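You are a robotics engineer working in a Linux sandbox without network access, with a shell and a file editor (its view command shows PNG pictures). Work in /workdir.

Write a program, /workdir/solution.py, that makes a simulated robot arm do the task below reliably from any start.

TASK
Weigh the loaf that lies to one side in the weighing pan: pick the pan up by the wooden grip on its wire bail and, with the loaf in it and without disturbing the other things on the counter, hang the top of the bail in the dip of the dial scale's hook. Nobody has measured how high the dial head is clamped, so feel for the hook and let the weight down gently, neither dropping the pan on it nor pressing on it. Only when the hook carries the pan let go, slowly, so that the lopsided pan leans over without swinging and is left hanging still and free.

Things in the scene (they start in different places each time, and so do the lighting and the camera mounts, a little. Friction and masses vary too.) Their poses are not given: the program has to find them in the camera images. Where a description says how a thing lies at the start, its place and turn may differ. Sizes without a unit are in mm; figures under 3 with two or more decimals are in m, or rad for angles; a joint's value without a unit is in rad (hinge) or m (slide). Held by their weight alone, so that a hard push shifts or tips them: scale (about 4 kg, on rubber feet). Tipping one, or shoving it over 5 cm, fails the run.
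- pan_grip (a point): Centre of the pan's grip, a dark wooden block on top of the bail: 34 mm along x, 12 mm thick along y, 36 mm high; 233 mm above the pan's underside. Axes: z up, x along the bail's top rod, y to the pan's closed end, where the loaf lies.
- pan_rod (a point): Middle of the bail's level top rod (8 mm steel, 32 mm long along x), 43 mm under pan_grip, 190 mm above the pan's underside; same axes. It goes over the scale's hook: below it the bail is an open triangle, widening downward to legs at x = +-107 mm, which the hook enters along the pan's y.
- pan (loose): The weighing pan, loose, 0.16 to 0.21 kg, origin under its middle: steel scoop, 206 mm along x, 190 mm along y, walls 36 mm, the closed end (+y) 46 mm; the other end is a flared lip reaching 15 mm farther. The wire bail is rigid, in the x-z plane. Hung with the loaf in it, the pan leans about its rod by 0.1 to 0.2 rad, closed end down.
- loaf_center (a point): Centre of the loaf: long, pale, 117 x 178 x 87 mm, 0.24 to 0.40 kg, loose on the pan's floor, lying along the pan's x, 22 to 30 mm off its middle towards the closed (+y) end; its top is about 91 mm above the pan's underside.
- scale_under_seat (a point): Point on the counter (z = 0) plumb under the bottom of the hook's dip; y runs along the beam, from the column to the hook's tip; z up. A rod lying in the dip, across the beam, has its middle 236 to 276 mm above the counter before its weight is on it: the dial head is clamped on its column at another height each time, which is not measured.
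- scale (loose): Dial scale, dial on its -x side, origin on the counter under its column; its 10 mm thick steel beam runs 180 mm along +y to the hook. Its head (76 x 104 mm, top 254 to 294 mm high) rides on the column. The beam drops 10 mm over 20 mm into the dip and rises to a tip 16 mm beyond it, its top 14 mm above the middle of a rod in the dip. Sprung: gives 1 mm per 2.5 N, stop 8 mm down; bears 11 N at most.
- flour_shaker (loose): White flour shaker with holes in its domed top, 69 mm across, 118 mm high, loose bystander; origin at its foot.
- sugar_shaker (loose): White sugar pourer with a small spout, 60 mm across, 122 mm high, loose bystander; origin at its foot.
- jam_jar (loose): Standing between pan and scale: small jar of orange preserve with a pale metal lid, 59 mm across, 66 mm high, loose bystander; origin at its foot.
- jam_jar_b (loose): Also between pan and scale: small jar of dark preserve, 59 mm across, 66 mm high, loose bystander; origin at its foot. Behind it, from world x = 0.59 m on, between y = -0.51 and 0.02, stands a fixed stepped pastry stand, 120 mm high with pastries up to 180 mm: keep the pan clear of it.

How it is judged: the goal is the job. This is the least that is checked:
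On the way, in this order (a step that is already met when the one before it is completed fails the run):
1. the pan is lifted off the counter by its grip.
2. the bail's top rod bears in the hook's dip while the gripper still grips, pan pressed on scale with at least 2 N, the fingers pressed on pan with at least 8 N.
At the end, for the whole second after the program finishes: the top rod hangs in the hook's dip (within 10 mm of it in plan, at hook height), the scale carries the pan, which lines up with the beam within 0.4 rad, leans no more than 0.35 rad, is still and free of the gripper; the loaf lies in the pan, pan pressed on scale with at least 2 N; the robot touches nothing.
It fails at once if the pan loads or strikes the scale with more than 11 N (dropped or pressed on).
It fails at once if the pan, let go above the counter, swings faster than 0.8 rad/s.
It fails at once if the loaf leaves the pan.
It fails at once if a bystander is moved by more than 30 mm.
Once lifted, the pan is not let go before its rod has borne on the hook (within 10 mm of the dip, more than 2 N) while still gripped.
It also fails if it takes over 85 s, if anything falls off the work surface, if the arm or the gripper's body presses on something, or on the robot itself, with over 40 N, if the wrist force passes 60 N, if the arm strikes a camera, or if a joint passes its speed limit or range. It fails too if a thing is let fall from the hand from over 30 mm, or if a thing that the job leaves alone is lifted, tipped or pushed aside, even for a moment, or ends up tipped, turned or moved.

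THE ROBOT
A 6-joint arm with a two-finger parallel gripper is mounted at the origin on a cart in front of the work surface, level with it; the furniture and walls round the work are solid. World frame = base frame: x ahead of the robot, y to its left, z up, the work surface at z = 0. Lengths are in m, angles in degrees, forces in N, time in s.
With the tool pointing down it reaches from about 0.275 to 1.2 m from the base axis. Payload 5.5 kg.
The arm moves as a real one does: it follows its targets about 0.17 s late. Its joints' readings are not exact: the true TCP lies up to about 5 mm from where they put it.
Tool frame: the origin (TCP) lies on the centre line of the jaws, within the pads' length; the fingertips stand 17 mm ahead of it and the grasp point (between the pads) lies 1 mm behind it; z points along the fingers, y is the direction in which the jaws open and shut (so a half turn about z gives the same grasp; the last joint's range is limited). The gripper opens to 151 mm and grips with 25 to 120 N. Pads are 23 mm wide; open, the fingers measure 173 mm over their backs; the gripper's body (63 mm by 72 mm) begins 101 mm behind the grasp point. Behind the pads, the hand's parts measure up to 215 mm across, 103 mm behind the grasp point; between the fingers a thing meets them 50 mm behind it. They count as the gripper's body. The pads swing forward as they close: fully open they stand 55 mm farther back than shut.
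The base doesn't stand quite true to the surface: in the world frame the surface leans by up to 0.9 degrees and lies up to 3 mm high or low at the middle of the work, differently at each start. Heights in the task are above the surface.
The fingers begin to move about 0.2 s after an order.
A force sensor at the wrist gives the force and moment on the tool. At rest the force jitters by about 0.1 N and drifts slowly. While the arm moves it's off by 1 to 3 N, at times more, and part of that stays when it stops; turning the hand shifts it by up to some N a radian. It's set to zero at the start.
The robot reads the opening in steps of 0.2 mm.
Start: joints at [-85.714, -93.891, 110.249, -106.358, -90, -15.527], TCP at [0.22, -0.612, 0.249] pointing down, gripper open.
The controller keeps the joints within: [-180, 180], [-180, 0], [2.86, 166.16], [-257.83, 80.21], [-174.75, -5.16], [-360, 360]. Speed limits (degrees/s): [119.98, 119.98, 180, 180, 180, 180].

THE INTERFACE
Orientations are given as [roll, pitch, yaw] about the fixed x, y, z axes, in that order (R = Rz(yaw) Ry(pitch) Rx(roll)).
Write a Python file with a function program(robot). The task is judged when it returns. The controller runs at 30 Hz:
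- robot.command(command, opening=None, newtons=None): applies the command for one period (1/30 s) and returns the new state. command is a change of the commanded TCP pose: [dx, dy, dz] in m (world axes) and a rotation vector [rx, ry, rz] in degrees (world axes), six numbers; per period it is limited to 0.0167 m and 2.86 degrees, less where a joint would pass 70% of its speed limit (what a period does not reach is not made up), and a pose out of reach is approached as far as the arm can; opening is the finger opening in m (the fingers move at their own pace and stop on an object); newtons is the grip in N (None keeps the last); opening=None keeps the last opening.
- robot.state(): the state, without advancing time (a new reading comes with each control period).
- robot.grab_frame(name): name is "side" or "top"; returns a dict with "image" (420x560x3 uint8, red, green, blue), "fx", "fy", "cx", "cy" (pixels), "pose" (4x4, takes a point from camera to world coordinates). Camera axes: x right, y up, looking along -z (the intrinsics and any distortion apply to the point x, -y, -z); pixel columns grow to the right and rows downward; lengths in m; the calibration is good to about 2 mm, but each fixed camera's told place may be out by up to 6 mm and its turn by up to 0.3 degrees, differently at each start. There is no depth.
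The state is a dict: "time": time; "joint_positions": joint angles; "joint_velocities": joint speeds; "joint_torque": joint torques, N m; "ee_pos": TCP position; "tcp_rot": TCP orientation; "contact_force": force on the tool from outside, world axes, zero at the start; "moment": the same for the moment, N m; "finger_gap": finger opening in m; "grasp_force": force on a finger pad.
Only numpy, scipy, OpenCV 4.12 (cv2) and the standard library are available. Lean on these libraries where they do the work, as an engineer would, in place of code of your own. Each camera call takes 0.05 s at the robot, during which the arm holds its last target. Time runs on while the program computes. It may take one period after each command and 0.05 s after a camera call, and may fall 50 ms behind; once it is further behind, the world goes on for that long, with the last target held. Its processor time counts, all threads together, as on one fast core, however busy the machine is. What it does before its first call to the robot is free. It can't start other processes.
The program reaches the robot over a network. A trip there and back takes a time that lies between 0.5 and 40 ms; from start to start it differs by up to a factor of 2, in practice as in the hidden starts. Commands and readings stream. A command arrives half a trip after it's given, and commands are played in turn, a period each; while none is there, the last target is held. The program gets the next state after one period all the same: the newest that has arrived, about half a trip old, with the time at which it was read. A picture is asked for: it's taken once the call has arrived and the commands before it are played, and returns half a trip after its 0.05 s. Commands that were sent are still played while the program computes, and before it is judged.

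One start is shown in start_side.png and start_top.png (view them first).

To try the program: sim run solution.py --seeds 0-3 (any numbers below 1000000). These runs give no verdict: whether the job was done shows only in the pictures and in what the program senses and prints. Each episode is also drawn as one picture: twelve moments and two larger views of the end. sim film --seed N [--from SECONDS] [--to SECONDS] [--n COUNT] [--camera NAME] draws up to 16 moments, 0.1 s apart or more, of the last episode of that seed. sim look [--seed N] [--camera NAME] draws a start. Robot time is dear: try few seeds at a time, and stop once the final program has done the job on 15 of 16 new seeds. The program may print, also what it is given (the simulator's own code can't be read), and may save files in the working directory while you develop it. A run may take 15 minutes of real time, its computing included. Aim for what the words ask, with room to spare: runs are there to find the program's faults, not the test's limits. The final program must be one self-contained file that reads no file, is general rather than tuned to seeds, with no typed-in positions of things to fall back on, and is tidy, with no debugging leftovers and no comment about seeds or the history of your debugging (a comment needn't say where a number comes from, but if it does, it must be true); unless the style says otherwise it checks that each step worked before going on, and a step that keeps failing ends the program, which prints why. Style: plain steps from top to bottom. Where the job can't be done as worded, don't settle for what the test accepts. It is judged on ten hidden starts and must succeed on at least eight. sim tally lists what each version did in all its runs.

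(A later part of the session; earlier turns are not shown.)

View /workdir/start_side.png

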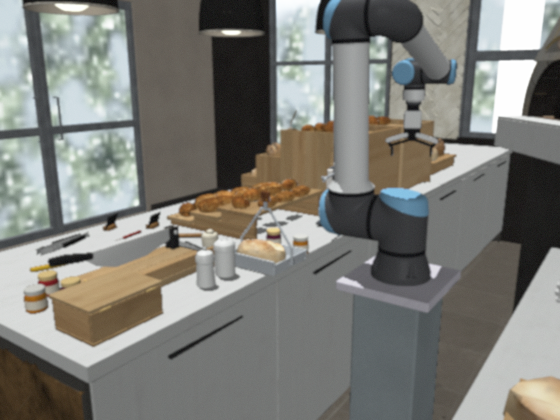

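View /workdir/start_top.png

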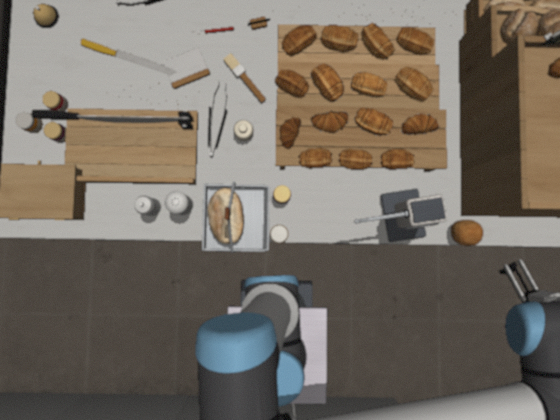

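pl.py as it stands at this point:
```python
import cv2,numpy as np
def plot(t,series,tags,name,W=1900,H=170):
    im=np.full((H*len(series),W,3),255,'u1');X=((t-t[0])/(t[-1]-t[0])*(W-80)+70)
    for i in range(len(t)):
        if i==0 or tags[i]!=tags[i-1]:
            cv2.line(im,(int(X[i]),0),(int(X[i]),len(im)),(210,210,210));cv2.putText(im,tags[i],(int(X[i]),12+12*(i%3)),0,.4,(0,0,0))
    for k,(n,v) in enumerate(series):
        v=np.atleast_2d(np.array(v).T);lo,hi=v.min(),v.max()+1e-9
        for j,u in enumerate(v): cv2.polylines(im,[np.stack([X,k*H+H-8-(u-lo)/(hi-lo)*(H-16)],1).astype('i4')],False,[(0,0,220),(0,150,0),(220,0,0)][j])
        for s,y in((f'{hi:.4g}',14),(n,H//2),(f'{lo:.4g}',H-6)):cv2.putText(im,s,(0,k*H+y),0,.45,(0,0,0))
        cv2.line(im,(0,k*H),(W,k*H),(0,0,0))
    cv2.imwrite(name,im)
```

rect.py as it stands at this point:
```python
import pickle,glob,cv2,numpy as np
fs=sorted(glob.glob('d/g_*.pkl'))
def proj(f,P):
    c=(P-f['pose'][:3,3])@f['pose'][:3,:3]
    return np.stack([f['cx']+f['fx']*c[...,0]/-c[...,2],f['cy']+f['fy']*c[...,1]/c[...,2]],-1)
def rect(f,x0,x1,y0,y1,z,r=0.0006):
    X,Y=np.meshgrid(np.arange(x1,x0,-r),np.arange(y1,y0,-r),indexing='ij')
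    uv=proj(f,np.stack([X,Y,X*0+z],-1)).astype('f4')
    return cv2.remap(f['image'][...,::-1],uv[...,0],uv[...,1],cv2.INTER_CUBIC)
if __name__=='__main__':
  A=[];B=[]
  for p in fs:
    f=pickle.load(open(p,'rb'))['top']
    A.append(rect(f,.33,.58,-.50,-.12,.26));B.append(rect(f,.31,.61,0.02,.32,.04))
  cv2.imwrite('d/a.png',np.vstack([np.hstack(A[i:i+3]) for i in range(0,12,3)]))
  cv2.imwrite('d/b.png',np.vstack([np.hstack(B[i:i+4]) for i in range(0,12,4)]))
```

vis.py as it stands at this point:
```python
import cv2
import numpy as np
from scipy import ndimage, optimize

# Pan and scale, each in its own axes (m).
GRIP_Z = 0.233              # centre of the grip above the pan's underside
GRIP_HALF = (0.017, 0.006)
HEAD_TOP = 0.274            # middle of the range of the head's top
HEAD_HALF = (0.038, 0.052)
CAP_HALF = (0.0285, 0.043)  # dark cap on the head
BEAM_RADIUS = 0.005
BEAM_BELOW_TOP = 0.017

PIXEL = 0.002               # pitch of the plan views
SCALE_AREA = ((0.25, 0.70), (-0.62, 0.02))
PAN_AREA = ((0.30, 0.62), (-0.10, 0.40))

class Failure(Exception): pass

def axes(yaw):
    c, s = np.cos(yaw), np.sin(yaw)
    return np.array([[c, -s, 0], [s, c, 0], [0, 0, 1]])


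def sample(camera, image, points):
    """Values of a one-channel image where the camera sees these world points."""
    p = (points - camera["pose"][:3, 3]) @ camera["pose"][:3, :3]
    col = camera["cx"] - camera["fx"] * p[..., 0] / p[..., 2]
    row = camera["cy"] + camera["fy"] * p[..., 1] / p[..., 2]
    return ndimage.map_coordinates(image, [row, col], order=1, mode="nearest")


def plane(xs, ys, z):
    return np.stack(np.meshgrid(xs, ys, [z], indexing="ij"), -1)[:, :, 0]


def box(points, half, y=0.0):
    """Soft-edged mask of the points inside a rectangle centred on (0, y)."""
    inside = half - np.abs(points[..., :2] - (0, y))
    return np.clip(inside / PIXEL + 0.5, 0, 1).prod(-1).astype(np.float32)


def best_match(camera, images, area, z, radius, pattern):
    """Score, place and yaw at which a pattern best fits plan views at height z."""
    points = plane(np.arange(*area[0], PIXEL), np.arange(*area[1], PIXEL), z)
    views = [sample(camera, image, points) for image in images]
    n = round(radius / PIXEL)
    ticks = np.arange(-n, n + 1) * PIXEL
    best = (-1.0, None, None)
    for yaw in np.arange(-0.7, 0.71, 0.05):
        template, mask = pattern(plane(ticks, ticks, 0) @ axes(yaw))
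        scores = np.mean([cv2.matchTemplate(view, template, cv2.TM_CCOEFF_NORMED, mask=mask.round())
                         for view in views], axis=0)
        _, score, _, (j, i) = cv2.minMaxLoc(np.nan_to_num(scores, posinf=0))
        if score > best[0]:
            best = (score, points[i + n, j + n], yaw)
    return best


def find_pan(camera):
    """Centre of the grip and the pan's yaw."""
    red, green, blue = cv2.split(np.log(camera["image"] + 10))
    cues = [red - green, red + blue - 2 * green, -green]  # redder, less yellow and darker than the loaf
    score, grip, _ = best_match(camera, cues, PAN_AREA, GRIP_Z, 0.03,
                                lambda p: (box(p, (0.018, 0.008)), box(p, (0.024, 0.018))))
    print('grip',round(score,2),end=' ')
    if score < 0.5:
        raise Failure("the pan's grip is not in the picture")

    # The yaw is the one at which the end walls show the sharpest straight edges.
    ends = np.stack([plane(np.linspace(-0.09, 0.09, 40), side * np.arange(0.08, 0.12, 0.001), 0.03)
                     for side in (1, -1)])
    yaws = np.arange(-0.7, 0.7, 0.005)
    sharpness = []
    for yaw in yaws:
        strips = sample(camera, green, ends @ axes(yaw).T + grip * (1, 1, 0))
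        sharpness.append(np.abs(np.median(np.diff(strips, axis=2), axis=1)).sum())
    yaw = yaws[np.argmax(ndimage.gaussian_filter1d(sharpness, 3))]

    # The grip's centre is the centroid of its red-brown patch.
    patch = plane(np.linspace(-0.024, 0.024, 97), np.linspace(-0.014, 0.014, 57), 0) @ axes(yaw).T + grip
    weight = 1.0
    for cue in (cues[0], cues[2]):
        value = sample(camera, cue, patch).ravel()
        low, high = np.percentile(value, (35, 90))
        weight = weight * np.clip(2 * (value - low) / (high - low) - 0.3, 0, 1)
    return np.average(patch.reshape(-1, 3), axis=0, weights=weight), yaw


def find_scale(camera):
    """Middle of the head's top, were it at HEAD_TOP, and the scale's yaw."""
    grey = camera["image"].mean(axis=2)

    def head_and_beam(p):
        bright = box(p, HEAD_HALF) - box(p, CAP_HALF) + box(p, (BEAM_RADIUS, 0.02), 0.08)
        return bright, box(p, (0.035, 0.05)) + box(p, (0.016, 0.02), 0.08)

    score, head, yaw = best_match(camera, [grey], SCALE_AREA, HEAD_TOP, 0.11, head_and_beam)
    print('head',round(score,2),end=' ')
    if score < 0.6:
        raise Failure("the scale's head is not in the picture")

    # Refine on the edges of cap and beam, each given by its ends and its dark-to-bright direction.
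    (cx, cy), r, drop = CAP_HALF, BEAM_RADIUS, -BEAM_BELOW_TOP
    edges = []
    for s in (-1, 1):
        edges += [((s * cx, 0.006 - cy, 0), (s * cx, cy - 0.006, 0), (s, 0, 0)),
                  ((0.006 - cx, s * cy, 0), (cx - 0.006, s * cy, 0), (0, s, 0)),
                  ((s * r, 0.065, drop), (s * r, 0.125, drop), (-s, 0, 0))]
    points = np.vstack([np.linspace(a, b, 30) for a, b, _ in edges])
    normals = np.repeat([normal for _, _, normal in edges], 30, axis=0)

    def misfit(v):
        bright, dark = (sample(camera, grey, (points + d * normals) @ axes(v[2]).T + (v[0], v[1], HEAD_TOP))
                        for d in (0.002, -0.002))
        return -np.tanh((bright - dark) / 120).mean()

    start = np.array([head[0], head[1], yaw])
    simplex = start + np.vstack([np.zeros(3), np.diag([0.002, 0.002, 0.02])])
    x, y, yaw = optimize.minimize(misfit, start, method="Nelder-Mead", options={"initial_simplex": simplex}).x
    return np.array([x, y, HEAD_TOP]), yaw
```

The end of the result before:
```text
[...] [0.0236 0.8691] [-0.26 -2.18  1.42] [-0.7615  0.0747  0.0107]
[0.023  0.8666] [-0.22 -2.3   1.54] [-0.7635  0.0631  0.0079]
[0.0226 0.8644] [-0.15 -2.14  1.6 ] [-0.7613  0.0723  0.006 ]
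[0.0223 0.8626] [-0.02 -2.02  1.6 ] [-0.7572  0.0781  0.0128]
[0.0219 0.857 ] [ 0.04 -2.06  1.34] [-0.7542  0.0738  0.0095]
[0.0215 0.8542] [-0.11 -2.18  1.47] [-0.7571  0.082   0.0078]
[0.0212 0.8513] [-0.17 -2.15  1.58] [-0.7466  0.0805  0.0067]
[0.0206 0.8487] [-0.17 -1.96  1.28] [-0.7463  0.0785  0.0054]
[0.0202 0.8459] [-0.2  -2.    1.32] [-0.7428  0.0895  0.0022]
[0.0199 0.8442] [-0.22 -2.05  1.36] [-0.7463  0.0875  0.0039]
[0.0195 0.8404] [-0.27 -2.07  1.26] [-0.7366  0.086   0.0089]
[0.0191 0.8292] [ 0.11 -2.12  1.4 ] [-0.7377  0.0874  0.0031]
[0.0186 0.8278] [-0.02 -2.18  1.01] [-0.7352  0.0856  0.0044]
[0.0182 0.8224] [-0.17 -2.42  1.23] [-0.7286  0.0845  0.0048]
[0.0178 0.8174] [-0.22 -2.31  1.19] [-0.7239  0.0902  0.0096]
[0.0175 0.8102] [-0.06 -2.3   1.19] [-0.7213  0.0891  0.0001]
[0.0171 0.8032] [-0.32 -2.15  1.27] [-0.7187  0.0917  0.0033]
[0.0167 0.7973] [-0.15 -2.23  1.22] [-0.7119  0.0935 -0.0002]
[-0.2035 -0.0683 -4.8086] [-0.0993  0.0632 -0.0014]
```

```bash
cd /workdir; cat > solution.py <<'E'
"""Hang the weighing pan, with the loaf in it, on the hook of the dial scale.

The top camera finds the pan's grip and the scale's head. The hook's height and
the bottom of its dip are felt with the wrist sensor. Units: m, rad, N, s.
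"""
import cv2
import numpy as np
from scipy import ndimage, optimize

# The pan, in its own axes.
GRIP_Z = 0.233
GRIP_THICKNESS = 0.012
ROD_Z = 0.190

# The scale, in its own axes.
HEAD_TOP = 0.274              # middle of its range
HEAD_HALF = (0.038, 0.052)
CAP_HALF = (0.0285, 0.043)    # the dark cap on the head
BEAM_RADIUS = 0.005
BEAM_BELOW_TOP = 0.015
DIP_Y = 0.180
SEAT_BELOW_TOP = 0.018        # middle of a rod lying in the dip
LOWEST_SEAT = 0.236
INNER_SLOPE, OUTER_SLOPE = 0.5, 1.25   # the dip's flanks towards column and tip

# Seeing.
PIXEL = 0.002                 # pitch of the plan views
COUNTER = ((0.22, 0.72), (-0.62, 0.42))   # x and y range searched

# Handling.
PERIOD = 1 / 30
UP = np.array([0.0, 0.0, 1.0])
TRAVEL_Z = 0.40               # empty hand above everything on its way
GRASP_Z = 0.236
TCP_ABOVE_ROD = GRASP_Z - ROD_Z
CARRY_ROD_Z = 0.305           # rod above the highest hook, loaf below the lowest
APPROACH_GAP = 0.056
LEANED_GAP = 0.046            # the grip of a leaning pan stands free in this
GRIP_FORCE = 50
SENSOR_TO_ROD = 0.35          # lever by which a side force on the rod shows as a moment
FEEL_LOAD = 2.0
TRIES = 3


class Failure(Exception):
    """A step did not work; the message says why."""


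def axes(yaw):
    c, s = np.cos(yaw), np.sin(yaw)
    return np.array([[c, -s, 0], [s, c, 0], [0, 0, 1]])


# ---------------------------------------------------------------- seeing

def photograph(robot):
    """The top camera's picture, averaged over a few frames against noise."""
    frames = [robot.grab_frame("top") for _ in range(4)]
    return dict(frames[0], image=np.mean([f["image"] for f in frames], axis=0, dtype=np.float32))


def sample(camera, image, points):
    """Values of a one-channel image where the camera sees these world points."""
    p = (points - camera["pose"][:3, 3]) @ camera["pose"][:3, :3]
    col = camera["cx"] - camera["fx"] * p[..., 0] / p[..., 2]
    row = camera["cy"] + camera["fy"] * p[..., 1] / p[..., 2]
    return ndimage.map_coordinates(image, [row, col], order=1, mode="nearest")


def plane(xs, ys, z):
    return np.stack(np.meshgrid(xs, ys, [z], indexing="ij"), -1)[:, :, 0]


def around(point, reach):
    return [(c - reach, c + reach) for c in point[:2]]


def box(points, half, y=0.0):
    """Soft-edged mask of the points inside a rectangle centred on (0, y)."""
    inside = half - np.abs(points[..., :2] - (0, y))
    return np.clip(inside / PIXEL + 0.5, 0, 1).prod(-1).astype(np.float32)


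def best_match(name, camera, images, area, z, radius, pattern, least, yaw_step=0.05):
    """Place and yaw at which a pattern (template, mask) best fits the plan views at height z."""
    points = plane(np.arange(*area[0], PIXEL), np.arange(*area[1], PIXEL), z)
    views = [sample(camera, image, points) for image in images]
    n = round(radius / PIXEL)
    ticks = np.arange(-n, n + 1) * PIXEL
    best, found = least, None
    for yaw in np.arange(-0.6, 0.61, yaw_step):
        template, mask = pattern(plane(ticks, ticks, 0) @ axes(yaw))
        scores = np.mean([cv2.matchTemplate(view, template, cv2.TM_CCOEFF_NORMED, mask=mask.round())
                          for view in views], axis=0)
        _, score, _, (j, i) = cv2.minMaxLoc(np.nan_to_num(scores, posinf=0, neginf=0))
        if score > best:
            best, found = score, (points[i + n, j + n], yaw)
    if found is None:
        raise Failure(f"cannot see the {name}")
    return found


def find_loaf(camera, area, z):
    """Where the line of sight to the loaf, a warm-coloured oval on grey, passes height z."""
    def oval(p):
        inside = np.hypot(p[..., 0] / 0.077, p[..., 1] / 0.048) < 1
        return inside.astype(np.float32), box(p, (0.088, 0.066))

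    red, _, blue = cv2.split(np.log(camera["image"] + 10))
    return best_match("loaf", camera, [red - blue], area, z, 0.11, oval, 0.6, yaw_step=0.2)[0]


def find_pan(camera):
    """Centre of the grip, which is seen against the loaf, and the pan's yaw."""
    loaf = find_loaf(camera, COUNTER, GRIP_Z)
    red, green, blue = cv2.split(np.log(camera["image"] + 10))
    redder, less_yellow, darker = red - green, red + blue - 2 * green, -green
    grip, _ = best_match("grip", camera, [redder, less_yellow, darker], around(loaf, 0.06), GRIP_Z, 0.03,
                         lambda p: (box(p, (0.018, 0.008)), box(p, (0.024, 0.018))), 0.55)

    # The yaw is the one at which the end walls show the sharpest straight edges.
    ends = np.stack([plane(np.linspace(-0.09, 0.09, 40), side * np.arange(0.08, 0.12, 0.001), 0.03)
                     for side in (1, -1)])
    yaws = np.arange(-0.7, 0.7, 0.005)
    sharpness = []
    for yaw in yaws:
        strips = sample(camera, green, ends @ axes(yaw).T + grip * (1, 1, 0))
        sharpness.append(np.abs(np.median(np.diff(strips, axis=2), axis=1)).sum())
    yaw = yaws[np.argmax(ndimage.gaussian_filter1d(sharpness, 3))]

    # The grip's centre is the centroid of its red-brown patch.
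    patch = plane(np.linspace(-0.024, 0.024, 97), np.linspace(-0.014, 0.014, 57), 0) @ axes(yaw).T + grip
    weight = 1.0
    for cue in (redder, darker):
        value = sample(camera, cue, patch).ravel()
        low, high = np.percentile(value, (35, 90))
        weight = weight * np.clip(2 * (value - low) / (high - low) - 0.3, 0, 1)
    return np.average(patch.reshape(-1, 3), axis=0, weights=weight), yaw


def find_scale(camera):
    """The dip's place as a function of its unknown height, and the scale's yaw."""
    def head_and_beam(p):
        bright = box(p, HEAD_HALF) - box(p, CAP_HALF) + box(p, (BEAM_RADIUS, 0.02), 0.08)
        return bright, box(p, (0.035, 0.05)) + box(p, (0.016, 0.02), 0.08)

    grey = camera["image"].mean(axis=2)
    head, yaw = best_match("scale", camera, [grey], COUNTER, HEAD_TOP, 0.11, head_and_beam, 0.65)

    # Refine on the edges of cap and beam, each given by its ends and its dark-to-bright direction.
    (cx, cy), r, z = CAP_HALF, BEAM_RADIUS, -BEAM_BELOW_TOP
    edges = []
    for s in (-1, 1):
        edges += [((s * cx, 0.006 - cy, 0), (s * cx, cy - 0.006, 0), (s, 0, 0)),
                  ((0.006 - cx, s * cy, 0), (cx - 0.006, s * cy, 0), (0, s, 0)),
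                  ((s * r, 0.065, z), (s * r, 0.125, z), (-s, 0, 0))]
    points = np.vstack([np.linspace(a, b, 30) for a, b, _ in edges])
    normals = np.repeat([normal for _, _, normal in edges], 30, axis=0)

    def misfit(v):
        bright, dark = (sample(camera, grey, (points + d * normals) @ axes(v[2]).T + (v[0], v[1], HEAD_TOP))
                        for d in (PIXEL, -PIXEL))
        return -np.tanh((bright - dark) / 120).mean()

    start = np.array([head[0], head[1], yaw])
    simplex = start + np.vstack([np.zeros(3), np.diag([PIXEL, PIXEL, 0.02])])
    x, y, yaw = optimize.minimize(misfit, start, method="Nelder-Mead", options={"initial_simplex": simplex}).x
    eye = camera["pose"][:3, 3]
    sight = np.array([x, y, HEAD_TOP]) - eye

    def dip_at(height):
        top = eye + sight * (height + SEAT_BELOW_TOP - eye[2]) / sight[2]
        return top + axes(yaw) @ (0, DIP_Y, -SEAT_BELOW_TOP)

    return dip_at, yaw


# ---------------------------------------------------------------- moving and feeling

class Arm:
    """The robot with its tool pointing down: commanded place and yaw, and the wrist's readings."""

    def __init__(self, robot):
        self.robot = robot
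        self.state = robot.state()
        self.pos = np.array(self.state["ee_pos"])
        self.yaw = np.radians(self.state["tcp_rot"][2])
        self.readings = []
        self.zero = np.zeros((2, 3))

    def step(self, shift=(0.0, 0.0, 0.0), turn=0.0, **gripper):
        self.state = self.robot.command([*shift, 0, 0, np.degrees(turn)], **gripper)
        self.pos = self.pos + shift
        self.yaw += turn
        self.readings.append((self.state["contact_force"], self.state["moment"]))

    def wait(self, seconds, **gripper):
        for _ in range(round(seconds / PERIOD)):
            self.step(**gripper)

    def move(self, goal, seconds, yaw=None, blocked=lambda: False, **gripper):
        """Straight minimum-jerk move, given up as soon as blocked() holds."""
        shift, turn = goal - self.pos, 0.0 if yaw is None else yaw - self.yaw
        u = np.linspace(0, 1, round(seconds / PERIOD) + 1)
        for share in np.diff(u ** 3 * (10 - 15 * u + 6 * u ** 2)):
            self.step(shift * share, turn * share, **gripper)
            if blocked():
                self.move(self.pos - 0.01 * shift / np.linalg.norm(shift), 0.4)
                raise Failure("ran into something")

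    def check_arrived(self):
        if np.linalg.norm(self.state["ee_pos"] - self.pos) > 0.003:
            raise Failure("the arm did not reach its goal")

    def tare(self):
        """Come to rest and zero the wrist sensor, which shifts as the arm moves."""
        self.wait(0.9)
        self.zero = np.mean(self.readings[-12:], axis=0)

    def wrench(self, count=3):
        """Force and moment since the last tare; x lies across the jaws, y along their travel, z up."""
        return (np.mean(self.readings[-count:], axis=0) - self.zero) @ axes(self.yaw)

    def load(self, count=3):
        return self.wrench(count)[0, 2]

    def push(self, count=2):
        """Side force along y, read from the moment, which is much the quieter signal."""
        return self.wrench(count)[1, 0] / SENSOR_TO_ROD

    def check_holding(self):
        if abs(self.state["finger_gap"] - GRIP_THICKNESS) > 0.004 or self.state["grasp_force"] < GRIP_FORCE / 2:
            raise Failure("the grip is not between the fingers")


# ---------------------------------------------------------------- steps

def attempt(step, *args):
    """Run a step, again if it fails; one that keeps failing ends the program."""
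    for _ in range(TRIES - 1):
        try:
            return step(*args)
        except Failure as why:
            print(f"{step.__name__}: {why}; trying again")
    return step(*args)


def survey(robot):
    camera = photograph(robot)
    return *find_pan(camera), *find_scale(camera)


def grasp(arm, grip, yaw):
    """Come down on the grip, centre the jaws on it by touch and squeeze."""
    arm.wait(0.3, opening=APPROACH_GAP)
    place = np.array([grip[0], grip[1], GRASP_Z])
    arm.move(place + 0.06 * UP, 1.0, yaw)
    arm.tare()
    arm.move(place, 1.5, blocked=lambda: arm.load() > 8)
    arm.tare()
    arm.check_arrived()

    # The gap at which the first finger touches tells how far off centre the grip is.
    for opening in np.arange(APPROACH_GAP, 0, -0.012 * PERIOD):
        arm.step(opening=opening)
        if abs(arm.push(1)) > 0.4 or arm.state["grasp_force"] > 2:
            break
    gap = arm.state["finger_gap"]
    off_centre = np.sign(arm.push(1)) * max(gap - GRIP_THICKNESS, 0) / 2
    arm.move(place + off_centre * axes(yaw)[:, 1], 0.6, opening=gap + 0.001)
    for opening in np.arange(gap, GRIP_THICKNESS - 0.004, -0.015 * PERIOD):
        arm.step(opening=opening)
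    arm.wait(0.7, opening=0.0, newtons=GRIP_FORCE)
    arm.check_holding()


def lift(arm):
    """Lift the pan; return its weight and how far its middle lies beside the hand along x."""
    arm.move(arm.pos + (CARRY_ROD_Z - ROD_Z) * UP, 2.2)
    arm.wait(1.0)
    arm.check_holding()
    force, moment = arm.wrench(15)
    weight = -force[2]
    if not 2.5 < weight < 7.5:
        raise Failure(f"the hand carries {weight:.1f} N, which is not the pan with the loaf")
    return weight, np.clip(moment[1] / weight, -0.015, 0.015)


def feel_for_hook(arm, hand_at):
    """Sink along the line on which the hook must lie until the rod touches it."""
    while arm.pos[2] - TCP_ABOVE_ROD > LOWEST_SEAT - 0.015:
        arm.step(hand_at(arm.pos[2] - TCP_ABOVE_ROD - 0.005 * PERIOD) - arm.pos)
        if arm.load() > 1.0:
            arm.wait(0.5)
            if arm.load(6) > 1.0:
                return
    raise Failure("felt no hook under the rod")


def slide_into_dip(arm):
    """Follow the flank downhill with a light load until the opposite flank stops the rod."""
    speed = 0.0025
    way, slope = (-1, OUTER_SLOPE) if arm.push(6) < -0.4 else (1, INNER_SLOPE)
    stop = FEEL_LOAD if way > 0 else 0.3 * FEEL_LOAD
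    for _ in range(round(0.025 / speed / PERIOD)):
        rise = 0.001 * (arm.load() - FEEL_LOAD) - slope * speed
        arm.step(axes(arm.yaw) @ (0, way * speed, rise) * PERIOD)
        if -way * arm.push() > stop:
            return
    raise Failure("the rod did not find the bottom of the dip")


def hand_over_weight(arm, weight):
    """Sink, yielding sideways, until the hook carries the pan's weight and no more."""
    for count in range(round(6 / PERIOD)):
        velocity = np.array([0, 0.0005 * arm.push(), 0.0007 * (arm.load() - weight)])
        arm.step(axes(arm.yaw) @ np.clip(velocity, -0.0015, 0.0015) * PERIOD)
        if count > 30 and abs(arm.load(12) - weight) < 0.2 and abs(arm.push(12)) < 0.2:
            return
    raise Failure("the hook does not take the pan's weight")


def hang(arm, hand_at, weight):
    """From above the hook, set the rod down in the dip; after a failure, rise again."""
    arm.tare()
    arm.check_arrived()
    try:
        feel_for_hook(arm, hand_at)
        slide_into_dip(arm)
        hand_over_weight(arm, weight)
        arm.check_holding()
    except Failure:
        arm.move(hand_at(CARRY_ROD_Z), 1.5)
        raise


def let_go(arm, weight):
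    """Open so slowly that the grip rides on one finger until the pan has found its lean."""
    for opening in np.arange(arm.state["finger_gap"], LEANED_GAP, 0.003 * PERIOD):
        arm.step(opening=opening)
    for opening in np.arange(LEANED_GAP, LEANED_GAP + 0.03, 0.02 * PERIOD):
        arm.step(opening=opening)
    arm.wait(0.5)
    if arm.state["grasp_force"] > 0.5 or abs(arm.load(12) - weight) > 1.5:
        raise Failure("the pan has not come free of the fingers")


def check_hanging(robot, dip):
    """The loaf must be seen under the dip."""
    camera = photograph(robot)
    eye, loaf = camera["pose"][:3, 3], dip - (ROD_Z - 0.06) * UP
    expected = eye + (loaf - eye) * (dip[2] - eye[2]) / (loaf[2] - eye[2])
    if np.linalg.norm(find_loaf(camera, around(expected, 0.17), dip[2]) - expected) > 0.03:
        raise Failure("the loaf is not seen under the hook")


def weigh_loaf(robot):
    # 1. Find the pan and the scale.
    grip, pan_yaw, dip_at, scale_yaw = attempt(survey, robot)
    across, along, _ = axes(scale_yaw).T

    # 2. Take the pan by its grip and lift it.
    arm = Arm(robot)
    above_pan = np.array([grip[0], grip[1], TRAVEL_Z])
    arm.move(np.array([arm.pos[0], arm.pos[1], TRAVEL_Z]), 1.2, opening=APPROACH_GAP, newtons=25)
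    arm.move(above_pan, 3.5, pan_yaw)
    attempt(grasp, arm, grip, pan_yaw)
    weight, beside = lift(arm)

    # 3. Where the grip really was shows how the camera is offset from the arm.
    offset = (arm.pos + beside * axes(pan_yaw)[:, 0] - grip) * (1, 1, 0)

    def hand_at(height):
        """The hand's place that puts the rod on the inner flank of a dip at this height."""
        return dip_at(height) + offset - beside * across - 0.006 * along + TCP_ABOVE_ROD * UP

    # 4. Carry the pan in front of the hook and thread the bail over its tip.
    arm.move(hand_at(CARRY_ROD_Z) + 0.04 * along, 3.0, scale_yaw)
    arm.tare()
    arm.check_holding()
    arm.move(hand_at(CARRY_ROD_Z), 2.0, blocked=lambda: abs(arm.push()) > 2)

    # 5. Feel for the hook and let it take the weight.
    attempt(hang, arm, hand_at, weight)
    dip = arm.pos - offset + beside * across - TCP_ABOVE_ROD * UP

    # 6. Let go, withdraw and look at the result.
    let_go(arm, weight)
    arm.move(np.array([arm.pos[0], arm.pos[1], TRAVEL_Z]), 1.5)
    arm.move(above_pan, 2.0)
    arm.wait(0.3)
    attempt(check_hanging, robot, dip)
    print(f"The pan ({weight:.1f} N) hangs on the hook, {dip[2] * 1000:.0f} mm above the counter.")


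def program(robot):
    try:
        weigh_loaf(robot)
    except Failure as why:
        print(f"Stopped: {why}.")
E
cat > tail.py <<'E'

import pickle,sys
_program=program
def program(robot):
    L=[];I=[];info={}
    class R:
        def state(s): return robot.state()
        def grab_frame(s,n):
            f=robot.grab_frame(n);I.append(f);return f
        def command(s,c,**k):
            st=robot.command(c,**k);f=sys._getframe(1);arm=f.f_locals['self']
            while 'self' in f.f_locals: f=f.f_back
            L.append((f.f_code.co_name,st['time'],*st['ee_pos'],*arm.wrench(1).ravel(),st['finger_gap'],st['grasp_force']) if arm.readings else ('',0,*[0]*11))
            if f.f_code.co_name=='weigh_loaf': info['l']=f.f_locals
            return st
    _program(R());l=info['l']
    E=[robot.grab_frame('top') for _ in range(18)];S=robot.grab_frame('side')
    d={k:l[k] for k in('grip','pan_yaw','scale_yaw','weight','beside','offset','dip') if k in l}
    if 'dip' in l: d['pred']=l['dip_at'](l['dip'][2]);d['res']=(l['dip']-d['pred'])@axes(l['scale_yaw'])
    print({k:np.round(v,4).tolist() for k,v in d.items()})
    pickle.dump(dict(L=L[1:],top=dict(I[0],image=np.mean([f['image'] for f in I[:4]],0)),E=E,S=S,d=d),open('d/r_%d_%d.pkl'%(l['grip'][0]*1e3,l['grip'][1]*1e3),'wb'))
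E
cat > t4.py <<'E'
from solution import *
import pickle,glob,sys,time
for p in sorted(glob.glob(sys.argv[1])):
    cam=pickle.load(open(p,'rb'))['top'];cam['image']=cam['image'].astype('f4');t=time.time()
    l=find_loaf(cam,COUNTER,GRIP_Z);g,a=find_pan(cam);d,b=find_scale(cam);print((g-l).round(3),g.round(4),round(a,3),d(.256).round(4),round(b,3),round(time.time()-t,2))
E
python3 t4.py 'd/g_*' && cat solution.py tail.py > dev.py && sim run dev.py --seeds 0-3; ls d/r_*
```

```text
[0.003 0.002 0.   ] [0.4372 0.1902 0.233 ] -0.035 [ 0.3775 -0.2408  0.256 ] 0.301 0.65
[0.007 0.001 0.   ] [0.4405 0.1791 0.233 ] 0.08 [ 0.3846 -0.218   0.256 ] 0.296 0.64
[ 0.008 -0.002  0.   ] [0.4525 0.1421 0.233 ] -0.135 [ 0.4232 -0.2605  0.256 ] 0.044 0.66
[0.015 0.004 0.   ] [0.4371 0.1678 0.233 ] 0.14 [ 0.3831 -0.2651  0.256 ] 0.196 0.65
[0.002 0.002 0.   ] [0.4399 0.1642 0.233 ] -0.275 [ 0.4499 -0.1977  0.256 ] 0.104 0.64
[0.013 0.003 0.   ] [0.437  0.2112 0.233 ] 0.215 [ 0.4576 -0.2453  0.256 ] 0.04 0.65
[0.018 0.01  0.   ] [0.4477 0.1937 0.233 ] 0.11 [ 0.4177 -0.2678  0.256 ] 0.135 0.65
[0.011 0.004 0.   ] [0.435  0.1919 0.233 ] 0.225 [ 0.452  -0.2557  0.256 ] 0.048 0.64
[0.009 0.002 0.   ] [0.4409 0.1683 0.233 ] -0.24 [ 0.3854 -0.2236  0.256 ] 0.256 0.64
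[ 0.012 -0.007  0.   ] [0.4639 0.1391 0.233 ] -0.08 [ 0.4492 -0.1818  0.256 ] 0.027 0.64
[0.005 0.003 0.   ] [0.437 0.199 0.233] -0.045 [ 0.4743 -0.2675  0.256 ] 0.066 0.65
[0.019 0.007 0.   ] [0.431  0.2071 0.233 ] 0.16 [ 0.4476 -0.1888  0.256 ] 0.19 0.65
seed 0: ran (64.13 s, 0.59 s of it while the program computed)
  peaks (forces smoothed over 0.04 s; joint_speed as a share of its limit): {'wrist_N': 6.43, 'joint_speed': 0.54}
  printed:
    The pan (6.0 N) hangs on the hook, 245 mm above the counter.
    {'grip': [0.4374, 0.1901, 0.233], 'pan_yaw': -0.03, 'scale_yaw': 0.3015, 'weight': 5.9694, 'beside': 0.0, 'offset': [-0.0, -0.0015, 0.0], 'dip': [0.377, -0.2404, 0.2451], 'pred': [0.378, -0.2447, 0.2451], 'res': [0.0003, 0.0043, -0.0]}
seed 1: ran (63.22 s, 0.59 s of it while the program computed)
  peaks (forces smoothed over 0.04 s; joint_speed as a share of its limit): {'wrist_N': 6.57, 'joint_speed': 0.52}
  printed:
    The pan (4.5 N) hangs on the hook, 238 mm above the counter.
    {'grip': [0.4407, 0.179, 0.233], 'pan_yaw': 0.08, 'scale_yaw': 0.2967, 'weight': 4.505, 'beside': 0.0125, 'offset': [0.0131, -0.0059, 0.0], 'dip': [0.3853, -0.224, 0.238], 'pred': [0.3852, -0.2242, 0.238], 'res': [0.0002, 0.0002, -0.0]}
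seed 2: ran (60.45 s, 0.55 s of it while the program computed)
  peaks (forces smoothed over 0.04 s; joint_speed as a share of its limit): {'wrist_N': 6.74, 'joint_speed': 0.48}
  printed:
    The pan (4.4 N) hangs on the hook, 255 mm above the counter.
    {'grip': [0.4525, 0.142, 0.233], 'pan_yaw': -0.13, 'scale_yaw': 0.0444, 'weight': 4.3887, 'beside': -0.0028, 'offset': [-0.0032, -0.0025, 0.0], 'dip': [0.4231, -0.259, 0.2548], 'pred': [0.4233, -0.2609, 0.2548], 'res': [-0.0002, 0.0019, 0.0]}
seed 3: ran (64.87 s, 0.57 s of it while the program computed)
  peaks (forces smoothed over 0.04 s; joint_speed as a share of its limit): {'wrist_N': 6.79, 'joint_speed': 0.51}
  printed:
    The pan (5.4 N) hangs on the hook, 235 mm above the counter.
    {'grip': [0.437, 0.1678, 0.233], 'pan_yaw': 0.14, 'scale_yaw': 0.1955, 'weight': 5.3532, 'beside': -0.0078, 'offset': [-0.0086, 0.0045, 0.0], 'dip': [0.3842, -0.2719, 0.2346], 'pred': [0.3844, -0.273, 0.2346], 'res': [0.0001, 0.001, -0.0]}
seed 0 drawn, picture: /workdir/pics/film_18_0.png
seed 1 drawn, picture: /workdir/pics/film_18_1.png
seed 2 drawn, picture: /workdir/pics/film_18_2.png
seed 3 drawn, picture: /workdir/pics/film_18_3.png
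4 run
d/r_437_167.pkl
d/r_437_190.pkl
d/r_440_178.pkl
d/r_452_141.pkl
```

```bash
cd /workdir; cat > a3.py <<'E'
import pickle,numpy as np,sys,cv2,glob
from pl import plot
from rect import proj
from solution import *
T=[]
for p in sys.argv[1:]:
    r=pickle.load(open(p,'rb'));L=r['L'];tags=np.array([l[0] for l in L]);D=np.array([l[1:] for l in L]);d=r['d']
    if 'dip' not in d: print(p,'no dip');continue
    A=axes(d['scale_yaw']);P=(D[:,1:4]-d['dip'])@A*1e3
    i=np.argmax(tags=='slide_into_dip')-45;j=np.where(tags=='let_go')[0][-1]+30
    plot(D[i:j,0],[('y',P[i:j,1]),('z',P[i:j,2].clip(0,60)),('Fx',D[i:j,4]),('Fz',D[i:j,6]),('push',D[i:j,7]/.35),('My',D[i:j,8]),('Mz',D[i:j,9]),('gap',D[i:j,10]),('gf',D[i:j,11].clip(0,5))],tags[i:j],p[:-4]+'.png',H=140)
    cam=r['E'][0];im=np.mean([f['image'] for f in r['E']],0).astype('f4')
    pts=plane(np.arange(.14,-.14,-.0006),np.arange(.12,-.2,-.0006),0)@A.T+d['dip']+(0,0,.02)
    v=np.dstack([sample(cam,im[...,c],pts) for c in(2,1,0)]).clip(0,255).astype('u1');v[233,::6]=(0,0,255);v[::6,200]=(0,0,255)
    u=proj(r['S'],d['dip']).astype(int);s=cv2.resize(r['S']['image'][u[1]-25:u[1]+75,u[0]-45:u[0]+45,::-1],(420,len(v)),interpolation=cv2.INTER_CUBIC)
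    cv2.putText(v,p,(5,20),0,.6,(0,0,255));T.append(np.hstack([v,s]))
    # loaf motion between frames, by phase-free centroid of warmth
    C=[]
    for f in r['E']:
        x=f['image'].astype('f4');w=np.clip(sample(f,x[...,0]-x[...,2],pts[60:-60:2,60:420:2])-35,0,20)
        C.append(np.array(ndimage.center_of_mass(w))*1.2)
    k=(tags=='slide_into_dip')|(tags=='hand_over_weight')|(tags=='let_go')|(tags=='feel_for_hook')
    print(p,'loaf p-p mm',np.ptp(C,axis=0).round(2),'max load',D[k,6].max().round(1),'W',round(d['weight'],1),'max push',round(abs(D[k,7]).max()/.35,1),'t',D[-1,0].round(1))
while len(T)%2:T.append(T[0]*0)
cv2.imwrite('d/a.png',np.vstack([np.hstack(T[i:i+2]) for i in range(0,len(T),2)]))
E
python3 a3.py d/r_*.pkl
```

View /workdir/d/a.png

View /workdir/d/r_437_190.png

View /workdir/d/r_440_178.png

View /workdir/pics/film_18_1.png

```text
d/r_437_167.pkl loaf p-p mm [0.25 0.18] max load 5.4 W 5.4 max push 2.6 t 62.0
d/r_437_190.pkl loaf p-p mm [0.18 0.11] max load 6.1 W 6.0 max push 3.0 t 61.2
d/r_440_178.pkl loaf p-p mm [0.15 0.13] max load 4.6 W 4.5 max push 3.1 t 60.3
d/r_452_141.pkl loaf p-p mm [0.25 0.2 ] max load 4.4 W 4.4 max push 3.1 t 57.5
```

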